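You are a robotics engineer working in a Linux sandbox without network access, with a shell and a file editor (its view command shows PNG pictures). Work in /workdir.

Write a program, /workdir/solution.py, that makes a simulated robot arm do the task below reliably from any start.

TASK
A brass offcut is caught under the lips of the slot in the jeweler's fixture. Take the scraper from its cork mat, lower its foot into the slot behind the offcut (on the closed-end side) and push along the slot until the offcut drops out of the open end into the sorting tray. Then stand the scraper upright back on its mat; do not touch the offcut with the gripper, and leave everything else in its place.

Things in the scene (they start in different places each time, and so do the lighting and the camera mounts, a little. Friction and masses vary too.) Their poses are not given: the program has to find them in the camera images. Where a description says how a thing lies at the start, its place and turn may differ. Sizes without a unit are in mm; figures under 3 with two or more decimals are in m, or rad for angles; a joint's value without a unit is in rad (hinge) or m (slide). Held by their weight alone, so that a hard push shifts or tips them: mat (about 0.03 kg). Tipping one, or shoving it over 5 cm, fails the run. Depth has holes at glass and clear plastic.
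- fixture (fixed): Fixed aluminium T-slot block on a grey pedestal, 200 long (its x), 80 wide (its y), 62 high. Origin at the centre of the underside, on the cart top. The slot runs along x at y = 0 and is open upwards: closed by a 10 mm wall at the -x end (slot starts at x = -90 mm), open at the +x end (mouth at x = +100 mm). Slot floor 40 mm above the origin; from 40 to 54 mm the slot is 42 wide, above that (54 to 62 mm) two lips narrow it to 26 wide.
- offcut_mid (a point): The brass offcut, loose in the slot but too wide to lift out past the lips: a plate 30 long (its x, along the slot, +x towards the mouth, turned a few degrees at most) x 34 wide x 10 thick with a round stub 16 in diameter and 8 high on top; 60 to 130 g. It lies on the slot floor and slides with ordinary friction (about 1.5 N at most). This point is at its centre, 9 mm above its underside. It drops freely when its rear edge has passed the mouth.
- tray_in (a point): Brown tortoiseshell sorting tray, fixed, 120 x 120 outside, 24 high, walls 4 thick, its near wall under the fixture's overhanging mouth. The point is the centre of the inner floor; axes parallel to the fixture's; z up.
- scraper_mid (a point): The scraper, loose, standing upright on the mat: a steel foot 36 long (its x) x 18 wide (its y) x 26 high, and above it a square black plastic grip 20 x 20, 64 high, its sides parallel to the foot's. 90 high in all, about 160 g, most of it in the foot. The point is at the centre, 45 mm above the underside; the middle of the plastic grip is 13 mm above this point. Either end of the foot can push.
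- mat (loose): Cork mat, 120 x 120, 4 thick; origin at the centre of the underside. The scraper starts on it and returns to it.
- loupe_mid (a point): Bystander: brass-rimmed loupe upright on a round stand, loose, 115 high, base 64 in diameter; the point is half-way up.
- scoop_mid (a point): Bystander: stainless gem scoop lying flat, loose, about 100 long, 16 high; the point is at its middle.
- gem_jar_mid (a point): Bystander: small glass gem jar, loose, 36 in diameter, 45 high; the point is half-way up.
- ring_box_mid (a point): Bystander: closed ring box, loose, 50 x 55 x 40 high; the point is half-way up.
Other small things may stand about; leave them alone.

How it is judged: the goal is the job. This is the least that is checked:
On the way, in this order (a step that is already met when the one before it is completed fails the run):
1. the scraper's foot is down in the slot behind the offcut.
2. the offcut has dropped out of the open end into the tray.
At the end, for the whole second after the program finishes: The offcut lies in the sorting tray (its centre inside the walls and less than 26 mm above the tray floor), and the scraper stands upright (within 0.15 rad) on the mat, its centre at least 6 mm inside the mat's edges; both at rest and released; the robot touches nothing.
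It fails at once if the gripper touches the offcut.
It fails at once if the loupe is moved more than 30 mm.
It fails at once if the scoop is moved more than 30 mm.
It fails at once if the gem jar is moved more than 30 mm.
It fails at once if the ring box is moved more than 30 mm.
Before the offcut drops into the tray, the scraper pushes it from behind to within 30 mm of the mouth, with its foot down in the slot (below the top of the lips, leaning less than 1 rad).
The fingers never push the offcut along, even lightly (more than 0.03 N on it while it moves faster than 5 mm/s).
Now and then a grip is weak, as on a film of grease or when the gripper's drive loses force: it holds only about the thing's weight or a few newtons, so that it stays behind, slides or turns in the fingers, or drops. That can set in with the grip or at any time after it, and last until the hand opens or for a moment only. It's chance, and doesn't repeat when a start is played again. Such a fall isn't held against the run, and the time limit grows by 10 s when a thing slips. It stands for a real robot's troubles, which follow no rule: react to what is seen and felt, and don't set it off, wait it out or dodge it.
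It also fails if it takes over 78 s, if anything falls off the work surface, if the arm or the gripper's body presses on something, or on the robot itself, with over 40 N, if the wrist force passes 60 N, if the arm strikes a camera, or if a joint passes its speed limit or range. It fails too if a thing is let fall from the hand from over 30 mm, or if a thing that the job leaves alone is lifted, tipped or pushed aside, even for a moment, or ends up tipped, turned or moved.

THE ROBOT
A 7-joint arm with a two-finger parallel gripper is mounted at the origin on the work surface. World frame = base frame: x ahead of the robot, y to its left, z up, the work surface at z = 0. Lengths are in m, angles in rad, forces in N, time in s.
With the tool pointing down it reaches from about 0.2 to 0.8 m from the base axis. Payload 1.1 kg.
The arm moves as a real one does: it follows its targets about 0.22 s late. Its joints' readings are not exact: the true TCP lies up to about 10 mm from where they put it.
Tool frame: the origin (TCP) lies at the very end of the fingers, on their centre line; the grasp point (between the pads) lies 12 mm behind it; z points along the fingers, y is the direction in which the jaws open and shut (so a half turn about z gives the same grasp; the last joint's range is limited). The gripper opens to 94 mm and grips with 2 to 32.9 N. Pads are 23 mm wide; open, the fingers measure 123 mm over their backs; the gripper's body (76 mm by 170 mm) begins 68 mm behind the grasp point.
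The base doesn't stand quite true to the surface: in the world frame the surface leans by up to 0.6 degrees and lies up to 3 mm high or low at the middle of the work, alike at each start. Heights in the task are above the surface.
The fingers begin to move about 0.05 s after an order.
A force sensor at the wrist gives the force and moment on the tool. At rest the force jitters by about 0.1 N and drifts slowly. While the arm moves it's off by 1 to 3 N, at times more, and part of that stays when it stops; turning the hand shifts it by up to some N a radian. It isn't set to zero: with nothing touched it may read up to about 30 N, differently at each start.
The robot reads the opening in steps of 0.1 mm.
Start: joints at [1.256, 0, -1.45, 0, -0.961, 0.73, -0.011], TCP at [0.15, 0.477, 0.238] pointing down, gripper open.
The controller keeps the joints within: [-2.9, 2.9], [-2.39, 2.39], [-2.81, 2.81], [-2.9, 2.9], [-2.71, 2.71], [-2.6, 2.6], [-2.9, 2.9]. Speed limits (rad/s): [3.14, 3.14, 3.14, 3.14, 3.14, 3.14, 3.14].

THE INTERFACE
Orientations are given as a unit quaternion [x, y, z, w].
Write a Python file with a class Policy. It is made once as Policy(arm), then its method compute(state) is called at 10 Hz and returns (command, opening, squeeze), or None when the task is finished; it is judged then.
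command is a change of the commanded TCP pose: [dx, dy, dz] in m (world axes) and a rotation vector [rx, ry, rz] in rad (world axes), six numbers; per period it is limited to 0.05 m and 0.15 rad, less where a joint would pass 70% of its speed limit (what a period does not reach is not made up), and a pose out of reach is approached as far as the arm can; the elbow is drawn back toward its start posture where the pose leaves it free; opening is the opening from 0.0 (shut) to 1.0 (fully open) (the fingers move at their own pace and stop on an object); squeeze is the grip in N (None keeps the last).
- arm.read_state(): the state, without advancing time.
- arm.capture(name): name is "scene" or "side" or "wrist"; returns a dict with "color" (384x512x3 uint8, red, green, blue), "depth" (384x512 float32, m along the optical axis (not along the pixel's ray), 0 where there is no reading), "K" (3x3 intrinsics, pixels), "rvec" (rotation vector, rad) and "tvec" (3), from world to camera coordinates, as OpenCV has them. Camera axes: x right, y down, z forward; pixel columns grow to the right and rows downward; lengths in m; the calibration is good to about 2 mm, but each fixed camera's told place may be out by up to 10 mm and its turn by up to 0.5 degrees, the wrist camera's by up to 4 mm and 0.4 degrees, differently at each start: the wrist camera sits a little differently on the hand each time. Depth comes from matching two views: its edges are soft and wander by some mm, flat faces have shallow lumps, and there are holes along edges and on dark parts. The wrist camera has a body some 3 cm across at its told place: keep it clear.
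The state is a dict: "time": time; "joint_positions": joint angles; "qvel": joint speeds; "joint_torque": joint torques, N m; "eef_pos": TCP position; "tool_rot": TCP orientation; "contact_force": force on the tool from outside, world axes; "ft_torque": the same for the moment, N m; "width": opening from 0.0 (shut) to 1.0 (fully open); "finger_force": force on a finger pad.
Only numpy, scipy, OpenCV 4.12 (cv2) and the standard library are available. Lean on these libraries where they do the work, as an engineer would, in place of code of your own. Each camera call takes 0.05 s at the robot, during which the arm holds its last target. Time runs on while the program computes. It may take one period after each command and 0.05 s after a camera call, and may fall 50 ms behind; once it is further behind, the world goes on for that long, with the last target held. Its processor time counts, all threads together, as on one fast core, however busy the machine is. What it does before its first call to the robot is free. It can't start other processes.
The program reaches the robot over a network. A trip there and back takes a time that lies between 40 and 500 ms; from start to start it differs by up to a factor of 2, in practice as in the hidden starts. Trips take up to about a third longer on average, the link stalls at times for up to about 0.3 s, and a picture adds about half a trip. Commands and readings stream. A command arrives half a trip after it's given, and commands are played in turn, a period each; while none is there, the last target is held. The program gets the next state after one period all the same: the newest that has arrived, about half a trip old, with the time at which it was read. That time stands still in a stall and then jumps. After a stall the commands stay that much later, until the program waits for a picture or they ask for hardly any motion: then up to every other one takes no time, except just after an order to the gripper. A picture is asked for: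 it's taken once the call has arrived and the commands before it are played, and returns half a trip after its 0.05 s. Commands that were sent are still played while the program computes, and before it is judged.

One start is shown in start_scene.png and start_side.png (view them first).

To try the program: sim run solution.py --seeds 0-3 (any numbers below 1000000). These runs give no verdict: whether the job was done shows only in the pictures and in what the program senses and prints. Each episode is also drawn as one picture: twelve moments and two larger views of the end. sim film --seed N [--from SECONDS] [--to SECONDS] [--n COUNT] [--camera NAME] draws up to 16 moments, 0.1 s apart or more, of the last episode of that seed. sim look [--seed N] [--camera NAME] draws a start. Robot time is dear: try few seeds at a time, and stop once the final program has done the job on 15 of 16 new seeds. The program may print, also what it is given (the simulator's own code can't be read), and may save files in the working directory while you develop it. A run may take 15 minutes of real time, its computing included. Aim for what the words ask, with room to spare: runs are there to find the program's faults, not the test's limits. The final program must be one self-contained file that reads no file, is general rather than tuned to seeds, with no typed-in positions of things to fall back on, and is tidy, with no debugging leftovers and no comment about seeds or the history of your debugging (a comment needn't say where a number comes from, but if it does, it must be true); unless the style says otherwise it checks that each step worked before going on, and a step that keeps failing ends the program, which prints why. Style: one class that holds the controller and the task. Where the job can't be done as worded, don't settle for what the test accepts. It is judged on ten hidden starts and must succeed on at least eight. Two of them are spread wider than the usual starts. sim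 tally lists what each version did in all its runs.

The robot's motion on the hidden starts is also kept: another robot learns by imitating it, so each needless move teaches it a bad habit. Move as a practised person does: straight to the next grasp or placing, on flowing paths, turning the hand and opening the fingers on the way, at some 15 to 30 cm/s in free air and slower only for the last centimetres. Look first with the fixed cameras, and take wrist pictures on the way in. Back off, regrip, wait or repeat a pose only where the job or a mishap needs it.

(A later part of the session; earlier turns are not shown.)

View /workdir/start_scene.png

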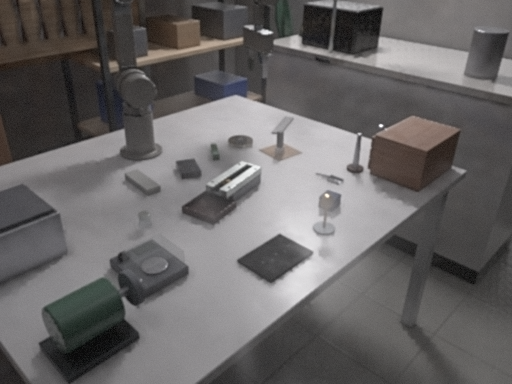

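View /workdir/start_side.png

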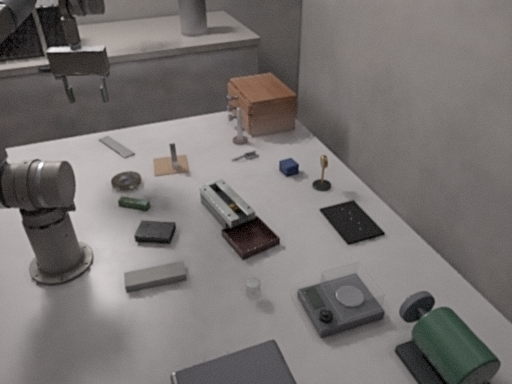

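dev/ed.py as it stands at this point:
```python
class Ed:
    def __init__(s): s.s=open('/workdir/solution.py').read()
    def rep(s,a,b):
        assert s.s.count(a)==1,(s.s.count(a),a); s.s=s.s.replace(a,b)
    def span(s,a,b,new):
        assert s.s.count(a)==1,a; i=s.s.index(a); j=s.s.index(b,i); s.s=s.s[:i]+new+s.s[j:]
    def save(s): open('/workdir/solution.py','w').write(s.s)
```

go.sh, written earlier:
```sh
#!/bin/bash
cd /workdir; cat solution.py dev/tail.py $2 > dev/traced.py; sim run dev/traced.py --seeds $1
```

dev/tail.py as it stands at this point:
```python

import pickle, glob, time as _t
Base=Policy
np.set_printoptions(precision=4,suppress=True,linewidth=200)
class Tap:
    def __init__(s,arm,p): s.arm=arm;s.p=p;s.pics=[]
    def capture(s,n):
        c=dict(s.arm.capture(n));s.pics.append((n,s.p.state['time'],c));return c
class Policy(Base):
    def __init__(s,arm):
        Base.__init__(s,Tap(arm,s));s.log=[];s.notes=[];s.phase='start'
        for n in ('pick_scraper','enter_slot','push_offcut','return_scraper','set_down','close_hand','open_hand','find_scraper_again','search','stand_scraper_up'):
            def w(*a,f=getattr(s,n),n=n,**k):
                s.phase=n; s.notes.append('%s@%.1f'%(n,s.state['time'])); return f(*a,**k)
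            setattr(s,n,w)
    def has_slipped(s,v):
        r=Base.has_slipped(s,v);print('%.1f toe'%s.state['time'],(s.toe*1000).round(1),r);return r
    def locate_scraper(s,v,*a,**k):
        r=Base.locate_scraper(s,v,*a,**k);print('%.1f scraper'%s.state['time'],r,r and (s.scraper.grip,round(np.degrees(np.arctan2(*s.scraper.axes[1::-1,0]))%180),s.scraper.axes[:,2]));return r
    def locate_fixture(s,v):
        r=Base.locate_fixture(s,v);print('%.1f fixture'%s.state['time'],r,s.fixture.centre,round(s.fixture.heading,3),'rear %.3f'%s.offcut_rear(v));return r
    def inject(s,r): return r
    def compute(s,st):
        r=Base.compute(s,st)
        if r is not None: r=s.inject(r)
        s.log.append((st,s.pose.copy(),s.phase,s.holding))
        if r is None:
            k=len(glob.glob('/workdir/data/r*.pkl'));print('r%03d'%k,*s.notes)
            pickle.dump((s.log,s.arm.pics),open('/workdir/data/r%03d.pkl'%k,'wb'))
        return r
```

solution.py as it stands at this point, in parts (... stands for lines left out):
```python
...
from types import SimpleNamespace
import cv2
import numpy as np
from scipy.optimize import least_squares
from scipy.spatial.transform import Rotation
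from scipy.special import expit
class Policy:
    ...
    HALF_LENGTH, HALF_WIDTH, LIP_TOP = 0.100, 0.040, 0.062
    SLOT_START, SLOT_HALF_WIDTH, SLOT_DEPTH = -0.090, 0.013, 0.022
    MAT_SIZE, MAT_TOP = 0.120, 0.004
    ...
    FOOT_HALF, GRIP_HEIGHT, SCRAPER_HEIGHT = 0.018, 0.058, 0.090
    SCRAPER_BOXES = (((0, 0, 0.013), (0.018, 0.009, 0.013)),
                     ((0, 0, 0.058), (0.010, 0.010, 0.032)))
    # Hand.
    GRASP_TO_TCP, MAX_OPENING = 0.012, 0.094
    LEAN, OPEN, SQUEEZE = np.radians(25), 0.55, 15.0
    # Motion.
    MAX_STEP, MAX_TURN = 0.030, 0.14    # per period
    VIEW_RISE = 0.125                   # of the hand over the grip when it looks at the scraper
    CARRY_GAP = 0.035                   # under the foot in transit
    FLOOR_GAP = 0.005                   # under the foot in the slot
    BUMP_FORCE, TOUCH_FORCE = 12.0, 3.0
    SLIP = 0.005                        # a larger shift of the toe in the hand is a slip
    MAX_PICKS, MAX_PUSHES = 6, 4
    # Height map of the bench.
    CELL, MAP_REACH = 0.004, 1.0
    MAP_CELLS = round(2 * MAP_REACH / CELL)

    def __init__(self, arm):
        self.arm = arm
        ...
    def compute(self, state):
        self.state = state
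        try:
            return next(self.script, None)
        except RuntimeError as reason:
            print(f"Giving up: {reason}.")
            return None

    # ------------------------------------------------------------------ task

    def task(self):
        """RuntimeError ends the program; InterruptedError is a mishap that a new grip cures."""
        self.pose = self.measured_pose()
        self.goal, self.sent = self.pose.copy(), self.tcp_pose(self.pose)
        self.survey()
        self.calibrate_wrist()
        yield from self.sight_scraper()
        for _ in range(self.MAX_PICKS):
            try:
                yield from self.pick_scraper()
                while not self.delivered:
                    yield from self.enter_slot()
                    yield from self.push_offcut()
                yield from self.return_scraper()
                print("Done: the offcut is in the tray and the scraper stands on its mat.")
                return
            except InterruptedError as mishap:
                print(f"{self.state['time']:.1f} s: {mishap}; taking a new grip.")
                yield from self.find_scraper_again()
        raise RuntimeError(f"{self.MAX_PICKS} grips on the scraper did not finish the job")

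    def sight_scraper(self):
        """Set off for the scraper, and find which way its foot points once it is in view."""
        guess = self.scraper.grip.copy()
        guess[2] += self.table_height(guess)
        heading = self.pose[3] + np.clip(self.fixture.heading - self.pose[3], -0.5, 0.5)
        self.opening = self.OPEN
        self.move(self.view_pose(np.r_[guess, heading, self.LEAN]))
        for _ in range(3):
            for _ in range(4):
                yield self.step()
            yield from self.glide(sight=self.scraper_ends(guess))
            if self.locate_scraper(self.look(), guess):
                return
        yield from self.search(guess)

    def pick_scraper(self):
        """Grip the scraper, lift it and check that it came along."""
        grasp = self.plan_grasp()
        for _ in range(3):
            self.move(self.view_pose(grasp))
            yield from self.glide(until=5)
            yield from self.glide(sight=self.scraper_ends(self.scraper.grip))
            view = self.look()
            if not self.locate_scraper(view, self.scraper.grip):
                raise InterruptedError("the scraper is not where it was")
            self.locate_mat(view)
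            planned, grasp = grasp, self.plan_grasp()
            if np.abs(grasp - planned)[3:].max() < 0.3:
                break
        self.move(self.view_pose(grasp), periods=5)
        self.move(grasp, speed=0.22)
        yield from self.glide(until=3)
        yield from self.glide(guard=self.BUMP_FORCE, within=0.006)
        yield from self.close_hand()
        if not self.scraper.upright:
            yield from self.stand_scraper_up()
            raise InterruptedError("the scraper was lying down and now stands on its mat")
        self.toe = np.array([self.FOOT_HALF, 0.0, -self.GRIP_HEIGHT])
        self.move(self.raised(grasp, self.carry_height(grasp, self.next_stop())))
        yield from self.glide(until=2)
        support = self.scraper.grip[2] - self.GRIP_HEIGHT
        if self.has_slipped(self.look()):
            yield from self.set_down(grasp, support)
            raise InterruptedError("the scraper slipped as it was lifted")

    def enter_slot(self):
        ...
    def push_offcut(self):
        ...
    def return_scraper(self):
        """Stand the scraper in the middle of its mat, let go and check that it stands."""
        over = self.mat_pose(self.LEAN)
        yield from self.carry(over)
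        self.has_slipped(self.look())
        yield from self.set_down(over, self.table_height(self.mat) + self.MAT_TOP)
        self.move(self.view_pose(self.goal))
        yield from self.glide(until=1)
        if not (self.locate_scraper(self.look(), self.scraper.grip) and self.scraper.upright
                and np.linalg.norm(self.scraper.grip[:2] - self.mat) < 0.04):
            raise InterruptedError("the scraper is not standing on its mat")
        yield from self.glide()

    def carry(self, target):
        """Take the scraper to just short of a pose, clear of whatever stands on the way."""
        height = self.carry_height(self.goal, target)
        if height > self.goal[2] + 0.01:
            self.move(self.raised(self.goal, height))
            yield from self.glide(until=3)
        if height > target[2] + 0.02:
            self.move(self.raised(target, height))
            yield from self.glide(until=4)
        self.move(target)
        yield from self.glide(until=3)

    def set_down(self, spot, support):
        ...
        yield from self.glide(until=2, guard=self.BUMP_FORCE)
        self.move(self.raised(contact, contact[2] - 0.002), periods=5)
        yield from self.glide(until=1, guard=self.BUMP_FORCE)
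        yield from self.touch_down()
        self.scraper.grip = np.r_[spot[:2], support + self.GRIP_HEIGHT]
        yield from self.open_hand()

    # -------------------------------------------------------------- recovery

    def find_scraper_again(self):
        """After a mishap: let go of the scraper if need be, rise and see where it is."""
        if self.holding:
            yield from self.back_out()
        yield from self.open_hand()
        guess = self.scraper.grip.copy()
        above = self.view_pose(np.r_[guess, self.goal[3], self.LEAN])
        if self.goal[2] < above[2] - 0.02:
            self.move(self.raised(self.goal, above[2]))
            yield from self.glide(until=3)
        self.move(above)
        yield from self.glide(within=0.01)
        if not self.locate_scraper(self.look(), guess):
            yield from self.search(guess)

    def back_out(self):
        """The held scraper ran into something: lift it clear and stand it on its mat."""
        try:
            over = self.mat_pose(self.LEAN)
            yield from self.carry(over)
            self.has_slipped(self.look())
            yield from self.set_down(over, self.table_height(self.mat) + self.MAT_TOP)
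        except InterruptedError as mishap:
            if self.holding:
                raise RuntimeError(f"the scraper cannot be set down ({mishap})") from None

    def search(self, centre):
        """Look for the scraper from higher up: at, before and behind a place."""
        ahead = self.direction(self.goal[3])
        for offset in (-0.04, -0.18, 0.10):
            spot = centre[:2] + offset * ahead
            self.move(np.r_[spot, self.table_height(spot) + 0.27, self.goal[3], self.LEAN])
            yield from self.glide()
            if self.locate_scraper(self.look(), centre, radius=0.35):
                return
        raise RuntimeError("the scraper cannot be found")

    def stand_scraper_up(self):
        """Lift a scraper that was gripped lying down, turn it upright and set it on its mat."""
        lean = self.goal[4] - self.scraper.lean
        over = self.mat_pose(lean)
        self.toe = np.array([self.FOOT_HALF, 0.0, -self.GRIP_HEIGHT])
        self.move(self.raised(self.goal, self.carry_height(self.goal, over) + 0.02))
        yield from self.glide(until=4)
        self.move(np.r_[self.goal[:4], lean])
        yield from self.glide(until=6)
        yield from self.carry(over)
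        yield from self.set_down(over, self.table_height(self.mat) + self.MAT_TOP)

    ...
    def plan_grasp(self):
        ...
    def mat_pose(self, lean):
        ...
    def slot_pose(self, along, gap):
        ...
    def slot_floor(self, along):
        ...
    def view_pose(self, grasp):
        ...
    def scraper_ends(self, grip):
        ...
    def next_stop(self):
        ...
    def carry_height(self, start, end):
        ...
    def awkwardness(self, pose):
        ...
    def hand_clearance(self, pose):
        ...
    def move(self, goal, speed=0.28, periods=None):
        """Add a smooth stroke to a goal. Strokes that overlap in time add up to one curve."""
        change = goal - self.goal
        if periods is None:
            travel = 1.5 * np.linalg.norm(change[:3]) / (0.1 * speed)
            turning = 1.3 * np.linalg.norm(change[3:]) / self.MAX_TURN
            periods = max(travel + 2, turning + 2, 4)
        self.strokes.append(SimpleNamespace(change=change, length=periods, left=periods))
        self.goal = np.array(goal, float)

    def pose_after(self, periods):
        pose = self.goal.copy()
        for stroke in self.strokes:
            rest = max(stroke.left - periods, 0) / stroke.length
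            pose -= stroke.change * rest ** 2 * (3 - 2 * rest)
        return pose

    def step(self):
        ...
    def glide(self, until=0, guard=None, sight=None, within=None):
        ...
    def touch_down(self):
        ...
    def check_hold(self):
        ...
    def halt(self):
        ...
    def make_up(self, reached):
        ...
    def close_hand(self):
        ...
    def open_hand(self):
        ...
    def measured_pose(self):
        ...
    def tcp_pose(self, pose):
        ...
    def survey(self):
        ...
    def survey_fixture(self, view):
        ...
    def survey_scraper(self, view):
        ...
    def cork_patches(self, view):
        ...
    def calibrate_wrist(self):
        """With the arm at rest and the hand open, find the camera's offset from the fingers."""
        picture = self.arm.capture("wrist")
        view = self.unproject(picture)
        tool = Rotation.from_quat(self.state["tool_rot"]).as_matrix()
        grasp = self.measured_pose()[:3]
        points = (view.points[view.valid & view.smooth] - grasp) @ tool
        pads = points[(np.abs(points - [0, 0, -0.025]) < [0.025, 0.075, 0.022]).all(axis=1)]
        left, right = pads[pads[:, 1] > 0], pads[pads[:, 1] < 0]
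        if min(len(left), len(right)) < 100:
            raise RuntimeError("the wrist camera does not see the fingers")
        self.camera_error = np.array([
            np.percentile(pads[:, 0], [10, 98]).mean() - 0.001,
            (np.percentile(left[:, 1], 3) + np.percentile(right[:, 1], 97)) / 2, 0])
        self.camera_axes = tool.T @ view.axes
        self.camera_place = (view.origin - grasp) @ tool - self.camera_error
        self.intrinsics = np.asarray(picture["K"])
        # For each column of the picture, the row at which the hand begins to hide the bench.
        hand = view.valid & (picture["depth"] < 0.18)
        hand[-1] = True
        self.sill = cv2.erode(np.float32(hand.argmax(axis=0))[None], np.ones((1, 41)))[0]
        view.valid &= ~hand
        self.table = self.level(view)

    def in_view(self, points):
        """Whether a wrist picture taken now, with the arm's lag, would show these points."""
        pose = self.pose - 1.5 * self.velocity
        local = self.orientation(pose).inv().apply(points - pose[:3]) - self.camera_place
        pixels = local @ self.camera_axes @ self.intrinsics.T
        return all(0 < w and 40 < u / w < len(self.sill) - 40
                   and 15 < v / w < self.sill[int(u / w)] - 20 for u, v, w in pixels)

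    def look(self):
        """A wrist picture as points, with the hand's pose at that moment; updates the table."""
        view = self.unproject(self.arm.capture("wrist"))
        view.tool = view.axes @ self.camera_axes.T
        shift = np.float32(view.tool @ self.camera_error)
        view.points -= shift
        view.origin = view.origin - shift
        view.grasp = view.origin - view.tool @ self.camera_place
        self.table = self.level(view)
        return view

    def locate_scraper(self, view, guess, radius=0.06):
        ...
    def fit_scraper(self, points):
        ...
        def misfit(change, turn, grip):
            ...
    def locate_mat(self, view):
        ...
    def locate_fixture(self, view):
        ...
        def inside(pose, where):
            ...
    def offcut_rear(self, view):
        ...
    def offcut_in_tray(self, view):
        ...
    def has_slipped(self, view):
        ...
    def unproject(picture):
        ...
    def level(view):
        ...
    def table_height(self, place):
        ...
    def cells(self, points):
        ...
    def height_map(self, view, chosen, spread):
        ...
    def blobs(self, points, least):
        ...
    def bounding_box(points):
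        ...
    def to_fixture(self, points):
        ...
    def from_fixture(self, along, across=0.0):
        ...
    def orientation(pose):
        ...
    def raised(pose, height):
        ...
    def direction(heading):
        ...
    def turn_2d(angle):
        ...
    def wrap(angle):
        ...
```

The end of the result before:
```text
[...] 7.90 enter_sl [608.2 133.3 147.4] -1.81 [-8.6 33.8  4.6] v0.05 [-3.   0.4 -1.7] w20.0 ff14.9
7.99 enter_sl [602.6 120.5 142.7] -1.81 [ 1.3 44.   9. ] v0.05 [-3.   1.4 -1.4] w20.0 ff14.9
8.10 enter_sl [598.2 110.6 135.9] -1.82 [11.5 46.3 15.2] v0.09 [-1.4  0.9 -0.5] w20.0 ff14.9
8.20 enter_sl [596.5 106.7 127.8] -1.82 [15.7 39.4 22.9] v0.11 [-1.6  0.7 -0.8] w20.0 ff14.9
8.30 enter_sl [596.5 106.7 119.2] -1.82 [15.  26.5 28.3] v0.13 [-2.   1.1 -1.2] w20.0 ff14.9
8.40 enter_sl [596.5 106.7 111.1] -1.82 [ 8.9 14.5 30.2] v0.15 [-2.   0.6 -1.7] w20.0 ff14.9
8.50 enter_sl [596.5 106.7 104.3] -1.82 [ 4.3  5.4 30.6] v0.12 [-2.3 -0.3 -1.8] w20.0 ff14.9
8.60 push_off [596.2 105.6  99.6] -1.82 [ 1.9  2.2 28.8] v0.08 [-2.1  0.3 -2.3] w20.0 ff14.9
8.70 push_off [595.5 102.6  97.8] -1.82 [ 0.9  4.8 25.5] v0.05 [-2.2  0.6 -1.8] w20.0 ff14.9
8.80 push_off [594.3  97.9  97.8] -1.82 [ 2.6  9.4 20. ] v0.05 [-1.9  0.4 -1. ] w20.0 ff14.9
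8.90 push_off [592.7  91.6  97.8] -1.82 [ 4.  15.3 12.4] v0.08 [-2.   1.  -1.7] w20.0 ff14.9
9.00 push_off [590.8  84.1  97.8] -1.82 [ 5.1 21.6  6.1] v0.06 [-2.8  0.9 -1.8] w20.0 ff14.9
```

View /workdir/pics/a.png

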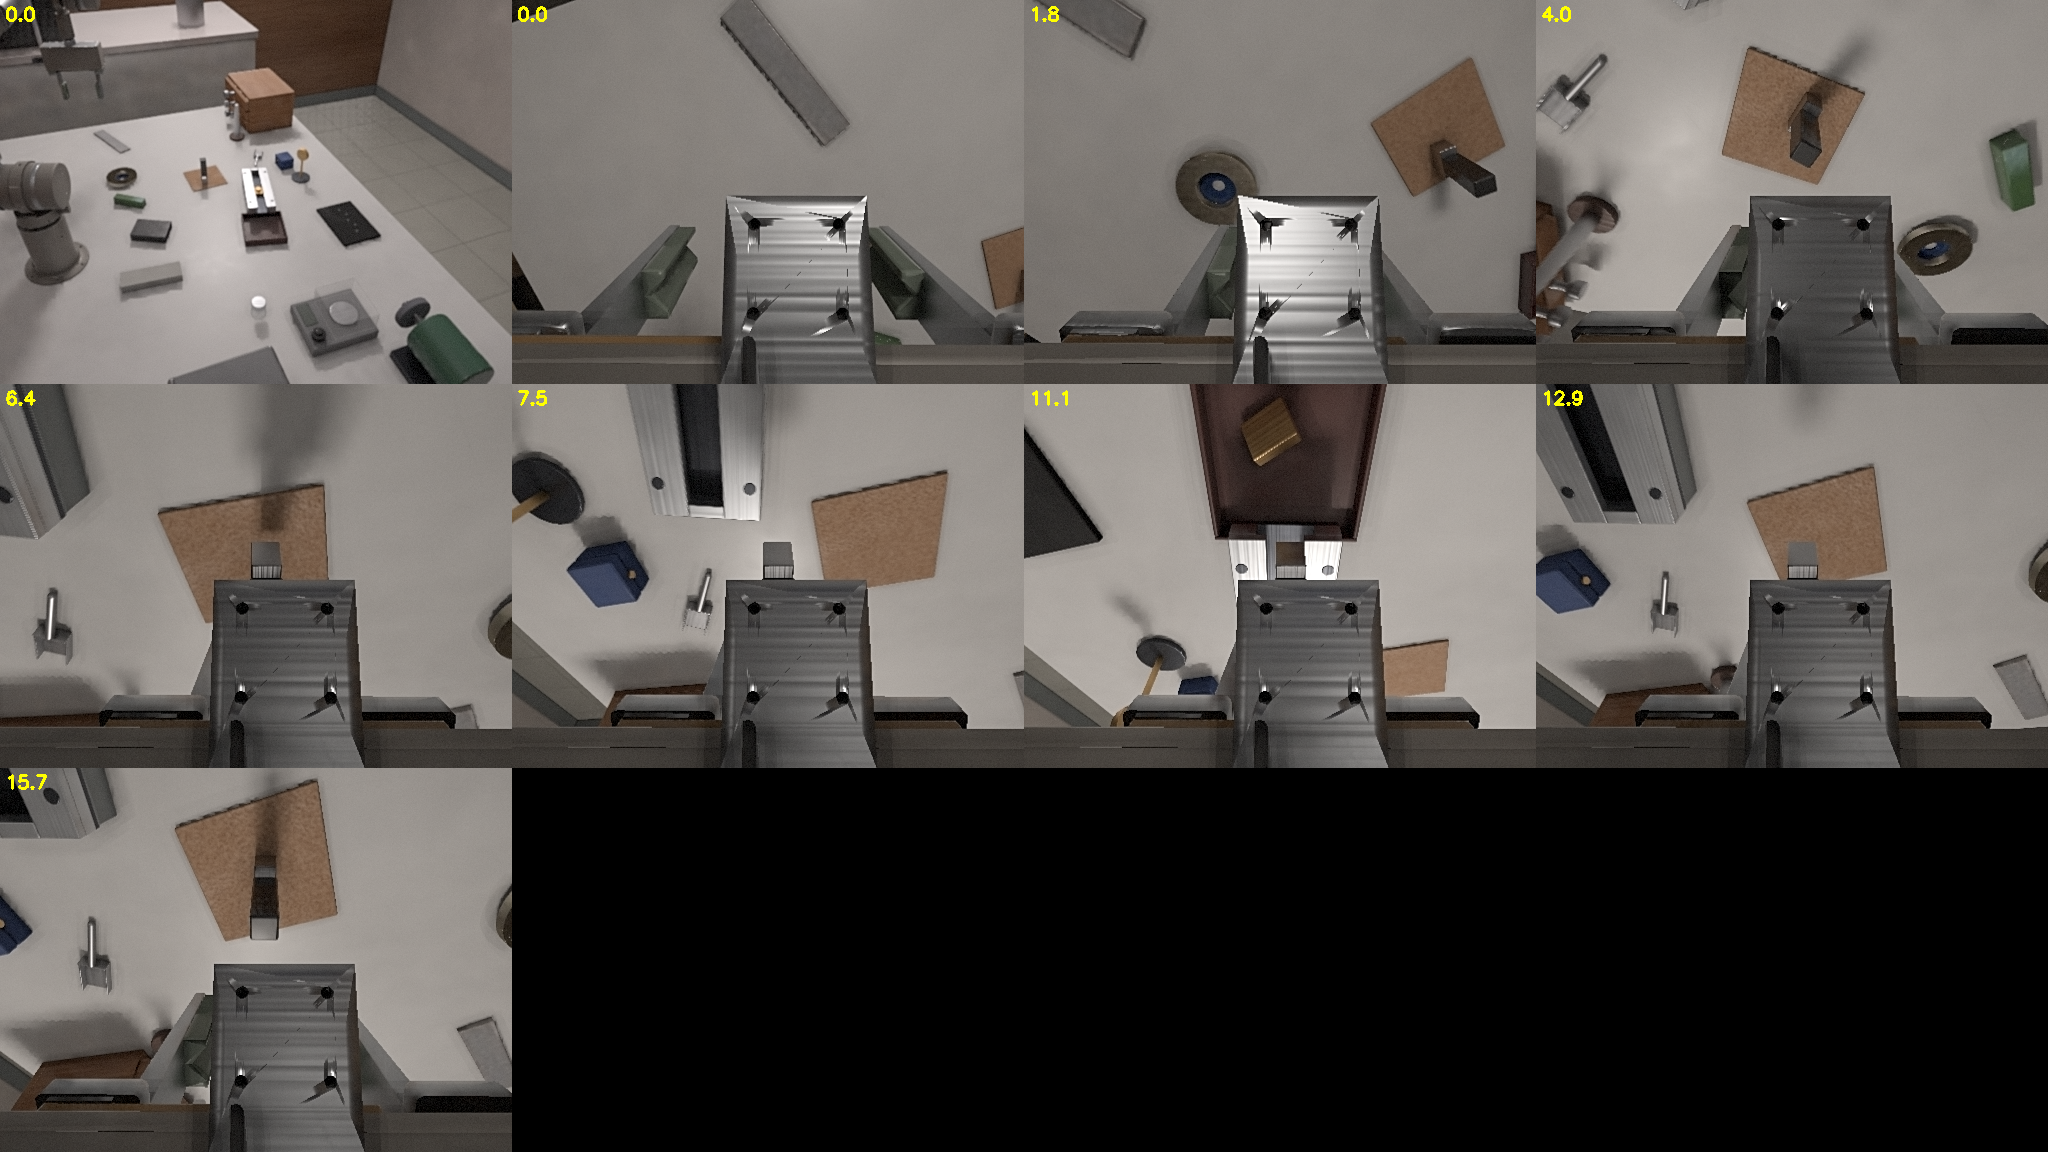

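```bash
cd /workdir/dev; python3 - <<'E'
from ed import Ed
e=Ed()
e.rep("0.030, 0.14 ","0.030, 0.14 ")
e.span('''        self.calibrate_wrist()''','''    def pick_scraper''','''        yield from self.sight_scraper(self.calibrate_wrist())
        for _ in range(self.MAX_TRIES):
            try:
                if not self.holding:
                    yield from self.pick_scraper()
                while not self.delivered:
                    yield from self.enter_slot()
                    yield from self.push_offcut()
                yield from self.return_scraper()
                print("Done: the offcut is in the tray and the scraper stands on its mat.")
                return
            except InterruptedError as mishap:
                print(f"{self.state['time']:.1f} s: {mishap}.")
            yield from self.recover()
        raise RuntimeError(f"the job is not done after {self.MAX_TRIES} mishaps")

    def sight_scraper(self, first_picture):
        """Find which way the foot points, setting off for the scraper if it is not yet in view."""
        guess = self.scraper.grip + [0, 0, self.table_height(self.scraper.grip)]
        self.opening = self.OPEN
        if self.in_view(self.scraper_ends(guess)):
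            if self.locate_scraper(self.look(first_picture), guess):
                return
        heading = self.pose[3] + np.clip(self.fixture.heading - self.pose[3], -1.2, 1.2)
        self.move(self.view_pose(np.r_[guess, heading, self.LEAN]))
        for _ in range(3):
            for _ in range(4):
                yield self.step()
            yield from self.glide(sight=self.scraper_ends(guess))
            if self.locate_scraper(self.look(), guess):
                return
        yield from self.search(guess)

''')
e.rep("MAX_PICKS, MAX_PUSHES = 6, 4","MAX_TRIES, MAX_PUSHES = 7, 4")
e.rep('''            self.move(self.view_pose(grasp))
            yield from self.glide(until=5)''','''            self.steer(self.view_pose(grasp))
            yield from self.glide(until=5)''')
e.span('''    def find_scraper_again''','''        guess = self.scraper.grip.copy()
        above''','''    def recover(self):
        """After a mishap: get clear, with the scraper either well held or let go and found."""
        try:
            if self.holding:
                self.move(self.raised(self.goal, self.carry_height(self.goal, self.goal)))
                yield from self.glide()
                if not self.has_slipped(self.look()):
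                    return
                yield from self.stand_on_mat(self.LEAN)
        except InterruptedError as mishap:
            if self.holding:
                raise RuntimeError(f"the scraper cannot be set down: {mishap}") from None
        yield from self.open_hand()
''')
e.span('''    def back_out''','''    def search''','')
e.span('''        over = self.mat_pose(self.LEAN)
        yield from self.carry(over)''','''        self.move(self.view_pose(self.goal))''','''        yield from self.stand_on_mat(self.LEAN)
''')
e.rep('''    def carry(self''','''    def stand_on_mat(self, lean):
        over = self.mat_pose(lean)
        yield from self.carry(over)
        self.has_slipped(self.look(), lean)
        yield from self.set_down(over, self.table_height(self.mat) + self.MAT_TOP)

    def carry(self''')
e.span('''        lean = self.goal[4] - self.scraper.lean''','''    # ---------------------------------------------------------''','''        lean = self.goal[4] - self.scraper.lean
        self.move(self.raised(self.goal, self.carry_height(self.goal, self.mat) + 0.02))
        yield from self.glide(until=4)
        self.move(np.r_[self.goal[:4], lean])
        yield from self.glide(until=6)
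        yield from self.stand_on_mat(lean)

''')
e.rep('''        if not self.scraper.upright:
            yield from self.stand''','''        self.toe = np.array([self.FOOT_HALF, 0.0, -self.GRIP_HEIGHT])
        if not self.scraper.upright:
            yield from self.stand''')
e.rep('''mat")
        self.toe = np.array([self.FOOT_HALF, 0.0, -self.GRIP_HEIGHT])
''','''mat")
''')
e.rep('''        self.strokes.append(SimpleNamespace(change=change, length=periods, left=periods))
        self.goal = np.array(goal, float)
''','''        self.strokes.append(SimpleNamespace(change=change, length=periods, left=periods, run_up=0))
        self.goal = np.array(goal, float)

    def steer(self, goal):
        """Head for a new goal in place of the old one, keeping the speed that leads there."""
        self.strokes, self.goal = [], self.pose.copy()
        self.move(goal)
        stroke = self.strokes[0]
        stroke.run_up = np.clip(self.velocity * stroke.length, np.minimum(2 * stroke.change, 0),
                                np.maximum(2 * stroke.change, 0))
''')
e.rep("pose -= stroke.change * rest ** 2 * (3 - 2 * rest)","pose -= rest ** 2 * (stroke.change * (3 - 2 * rest) - stroke.run_up * (1 - rest))")
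e.rep('''        """With the arm at rest and the hand open, find the camera's offset from the fingers."""''','''        """With the arm at rest and the hand open, find the camera's offset from the fingers.

        Returns the picture it took.
        """''')
e.rep('''        view.valid &= ~hand
        self.table = self.level(view)
''','''        self.table = self.level(view)
        return picture
''')
e.rep('''    def look(self):''','''    def look(self, picture=None):''')
e.rep('''self.unproject(self.arm.capture("wrist"))''','''self.unproject(picture or self.arm.capture("wrist"))''')
e.span('''    def has_slipped''','''    # --------------------------------------------------------''','''    def has_slipped(self, view, lean=LEAN):
        """Measure the toe (ahead, left and up from the grasp point); has it left its place?"""
        upright = view.tool @ Rotation.from_euler("y", np.pi + lean).as_matrix().T
        keep = view.valid & view.smooth & (view.height > 0.009)
        points, height = view.points[keep], view.height[keep]
        local = (points - view.grasp) @ upright
        near = (np.abs(local - [0.02, 0, -0.07]) < [0.03, 0.016, 0.05]).all(axis=1)
        over_fixture = (np.abs(self.to_fixture(points[near])) < [0.12, 0.06]).all(axis=1)
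        clear = height[near] - np.where(over_fixture, self.LIP_TOP + 0.003, 0)
        foot, clear = local[near][clear > 0], clear[clear > 0]
        if len(foot) < 20:
            return True
        bottom = np.percentile(foot[:, 2], 3)
        low = foot[foot[:, 2] < bottom + 0.012]
        # The depth's smeared edge hides the last few mm, and the lips may hide a foot in the slot.
        hidden = 0.004 if np.percentile(clear, 3) > 0.004 else self.SLOT_DEPTH + 0.004
        self.toe = np.array([np.median(low[:, 0]), np.percentile(low[:, 1], [3, 97]).mean(),
                             bottom - hidden])
        return np.abs(self.toe[::2] - [self.FOOT_HALF, -self.GRIP_HEIGHT]).max() > self.SLIP

''')
e.save()
E
sed -i "s/'find_scraper_again'/'recover'/; s/def has_slipped(s,v):/def has_slipped(s,v,*a):/; s/Base.has_slipped(s,v)/Base.has_slipped(s,v,*a)/" tail.py
python3 - <<'E'
s=open('tail.py').read()
s=s.replace("    def inject(","""    def offcut_in_tray(s,v):
        k=v.valid&(abs(v.height-s.fixture.top)<.004);l=s.to_fixture(v.points[k]);l=l[(abs(l-[.08,0])<[.05,.06]).all(1)]
        lat=[float(((np.array(st['eef_pos'][:2])-s.fixture.centre)@s.turn_2d(s.fixture.heading))[1]+s.toe[1]) for st,p,ph,h in s.log[-24:] if ph=='push_offcut']
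        r=Base.offcut_in_tray(s,v)
        print('   tray',r,'mouth %.1f lateral %.1f'%(np.percentile(l[:,0],99.5)*1e3,np.percentile(l[:,1],[1,99]).mean()*1e3),'track %.1f..%.1f'%(min(lat)*1e3,max(lat)*1e3),'floor dz %.1f'%((s.slot_floor(.085)-s._f)*1e3));return r
    def slot_floor(s,a):
        r=Base.slot_floor(s,a)
        if s.phase=='enter_slot': s._f=Base.slot_floor(s,.085)
        return r
    def inject(""")
open('tail.py','w').write(s)
E
./go.sh 1-6
```

```text
seed 1: ran (17.05 s)
  peaks (forces smoothed over 0.04 s; joint_speed as a share of its limit): {'wrist_N': 5.54, 'joint_speed': 0.25}
  printed:
    0.0 scraper True (array([0.3489, 0.3933, 0.0607]), 60, array([-0.0021, -0.0018,  1.    ]))
    1.3 scraper True (array([0.3486, 0.3954, 0.0613]), 62, array([0.0162, 0.007 , 0.9998]))
    3.6 toe [ 17.7   0.6 -58.6] False
    6.1 fixture True [ 0.5818 -0.0198] -1.301 rear 0.100
    6.1 toe [ 17.6   0.4 -58. ] False
       tray True mouth 98.4 lateral 0.8 track -2.0..3.4 floor dz 1.1
    9.6 toe [ 17.8   0.3 -59.4] False
    12.7 toe [ 17.9   0.2 -58.3] False
    15.3 scraper True (array([0.3698, 0.3857, 0.0617]), 105, array([0.0326, 0.004 , 0.9995]))
    Done: the offcut is in the tray and the scraper stands on its mat.
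    r005 pick_scraper@0.0 close_hand@2.7 enter_slot@3.6 push_offcut@7.1 return_scraper@9.6 set_down@12.7 open_hand@14.3
seed 2: ran (17.05 s)
  peaks (forces smoothed over 0.04 s; joint_speed as a share of its limit): {'wrist_N': 3.47, 'joint_speed': 0.3}
  printed:
    1.8 scraper True (array([0.4579, 0.209 , 0.0602]), 83, array([0.0142, 0.0099, 0.9999]))
    3.7 scraper True (array([0.4572, 0.2159, 0.0597]), 81, array([0.0145, 0.0032, 0.9999]))
    6.1 toe [ 17.9   0.2 -59.5] False
    7.2 fixture True [0.5842 0.0564] -1.821 rear 0.100
    7.2 toe [ 17.9   0.2 -59.5] False
       tray True mouth 97.5 lateral 1.7 track -1.6..1.5 floor dz 0.6
    10.8 toe [ 17.9  -0.2 -59.2] False
    12.6 toe [ 17.9   0.2 -59. ] False
    15.4 scraper True (array([0.4672, 0.2398, 0.0591]), 75, array([ 0.032 , -0.003 ,  0.9995]))
    Done: the offcut is in the tray and the scraper stands on its mat.
    r008 pick_scraper@1.8 close_hand@5.2 enter_slot@6.1 push_offcut@8.3 return_scraper@10.8 set_down@12.6 open_hand@14.3
seed 3: ran (17.14 s)
  peaks (forces smoothed over 0.04 s; joint_speed as a share of its limit): {'wrist_N': 2.99, 'joint_speed': 0.24}
  printed:
    2.0 scraper True (array([0.5297, 0.2381, 0.0603]), 179, array([0.0281, 0.003 , 0.9996]))
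    2.5 scraper True (array([0.5296, 0.2393, 0.0606]), 178, array([-0.0032, -0.0089,  1.    ]))
    4.9 toe [ 17.6   1.  -59.3] False
    6.6 fixture True [ 0.5639 -0.0853] -1.521 rear 0.100
    6.6 toe [ 17.8   0.7 -59. ] False
       tray True mouth 98.5 lateral 0.2 track -2.3..0.7 floor dz 0.9
    10.1 toe [ 17.7   0.5 -59.2] False
    12.6 toe [ 17.7   0.8 -58.9] False
    15.5 scraper True (array([0.5598, 0.2761, 0.0604]), 95, array([ 0.0118, -0.0028,  0.9999]))
    Done: the offcut is in the tray and the scraper stands on its mat.
    r006 pick_scraper@2.0 close_hand@4.0 enter_slot@4.9 push_offcut@7.7 return_scraper@10.1 set_down@12.6 open_hand@14.5
seed 4: ran (17.99 s)
  peaks (forces smoothed over 0.04 s; joint_speed as a share of its limit): {'wrist_N': 3.01, 'joint_speed': 0.34}
  printed:
    2.1 scraper True (array([0.5474, 0.2089, 0.0534]), 53, array([ 0.0115, -0.0015,  0.9999]))
    2.8 scraper True (array([0.5473, 0.2093, 0.054 ]), 53, array([ 0.0216, -0.0003,  0.9998]))
    5.2 toe [ 16.8   0.6 -59. ] False
    7.9 fixture True [ 0.6488 -0.0218] -1.819 rear 0.100
    7.9 toe [ 16.8   0.4 -58.7] False
       tray True mouth 98.4 lateral 0.2 track -2.4..1.9 floor dz 1.2
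    11.5 toe [ 16.8   0.9 -58.9] False
    13.4 toe [ 17.   0. -59.] False
    16.3 scraper True (array([0.516 , 0.2028, 0.0551]), 74, array([0.0027, 0.0015, 1.    ]))
    Done: the offcut is in the tray and the scraper stands on its mat.
    r007 pick_scraper@2.1 close_hand@4.3 enter_slot@5.2 push_offcut@9.0 return_scraper@11.5 set_down@13.4 open_hand@15.3
seed 5: ran (18.32 s)
  peaks (forces smoothed over 0.04 s; joint_speed as a share of its limit): {'wrist_N': 2.97, 'joint_speed': 0.34}
  printed:
    1.5 scraper True (array([0.4343, 0.2705, 0.059 ]), 69, array([0.0193, 0.0012, 0.9998]))
    2.2 scraper True (array([0.4352, 0.2711, 0.0594]), 71, array([0.0175, 0.0091, 0.9998]))
    4.7 toe [ 17.3   0.2 -60.2] False
    7.6 fixture True [ 0.6425 -0.0615] -1.699 rear -0.023
    7.6 toe [ 17.3   0.2 -59.6] False
       tray True mouth 98.0 lateral 1.5 track -1.0..0.5 floor dz 0.4
    11.2 toe [ 17.3  -0.1 -60.5] False
    13.7 toe [ 17.1  -0.1 -62.2] False
    16.6 scraper True (array([0.4623, 0.2601, 0.0586]), 82, array([ 0.0437, -0.0037,  0.999 ]))
    Done: the offcut is in the tray and the scraper stands on its mat.
    r010 pick_scraper@1.5 close_hand@3.8 enter_slot@4.7 push_offcut@8.7 return_scraper@11.2 set_down@13.7 open_hand@15.5
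seed 6: ran (19.42 s)
  peaks (forces smoothed over 0.04 s; joint_speed as a share of its limit): {'wrist_N': 3.4, 'joint_speed': 0.27}
  printed:
    0.9 scraper True (array([0.3948, 0.3666, 0.0636]), 133, array([0.0106, 0.007 , 0.9999]))
    2.6 scraper True (array([0.3938, 0.3693, 0.064 ]), 132, array([ 0.0011, -0.0188,  0.9998]))
    5.0 toe [ 17.5   0.1 -59.3] False
    7.7 fixture True [ 0.629 -0.103] -1.649 rear 0.100
    7.7 toe [ 17.6   0.1 -59.5] False
       tray True mouth 98.4 lateral 0.8 track -2.3..1.0 floor dz 0.9
    11.3 toe [ 17.6   0.1 -59.6] False
    14.9 toe [ 17.6   0.3 -59.9] False
    17.7 scraper True (array([0.3638, 0.394 , 0.0642]), 100, array([0.0157, 0.0053, 0.9999]))
    Done: the offcut is in the tray and the scraper stands on its mat.
    r009 pick_scraper@0.9 close_hand@4.1 enter_slot@5.0 push_offcut@8.8 return_scraper@11.3 set_down@14.9 open_hand@16.7
seed 1 drawn, picture: /workdir/pics/film_21_1.png
seed 2 drawn, picture: /workdir/pics/film_21_2.png
seed 3 drawn, picture: /workdir/pics/film_21_3.png
seed 4 drawn, picture: /workdir/pics/film_21_4.png
seed 5 drawn, picture: /workdir/pics/film_21_5.png
seed 6 drawn, picture: /workdir/pics/film_21_6.png
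6 run
```

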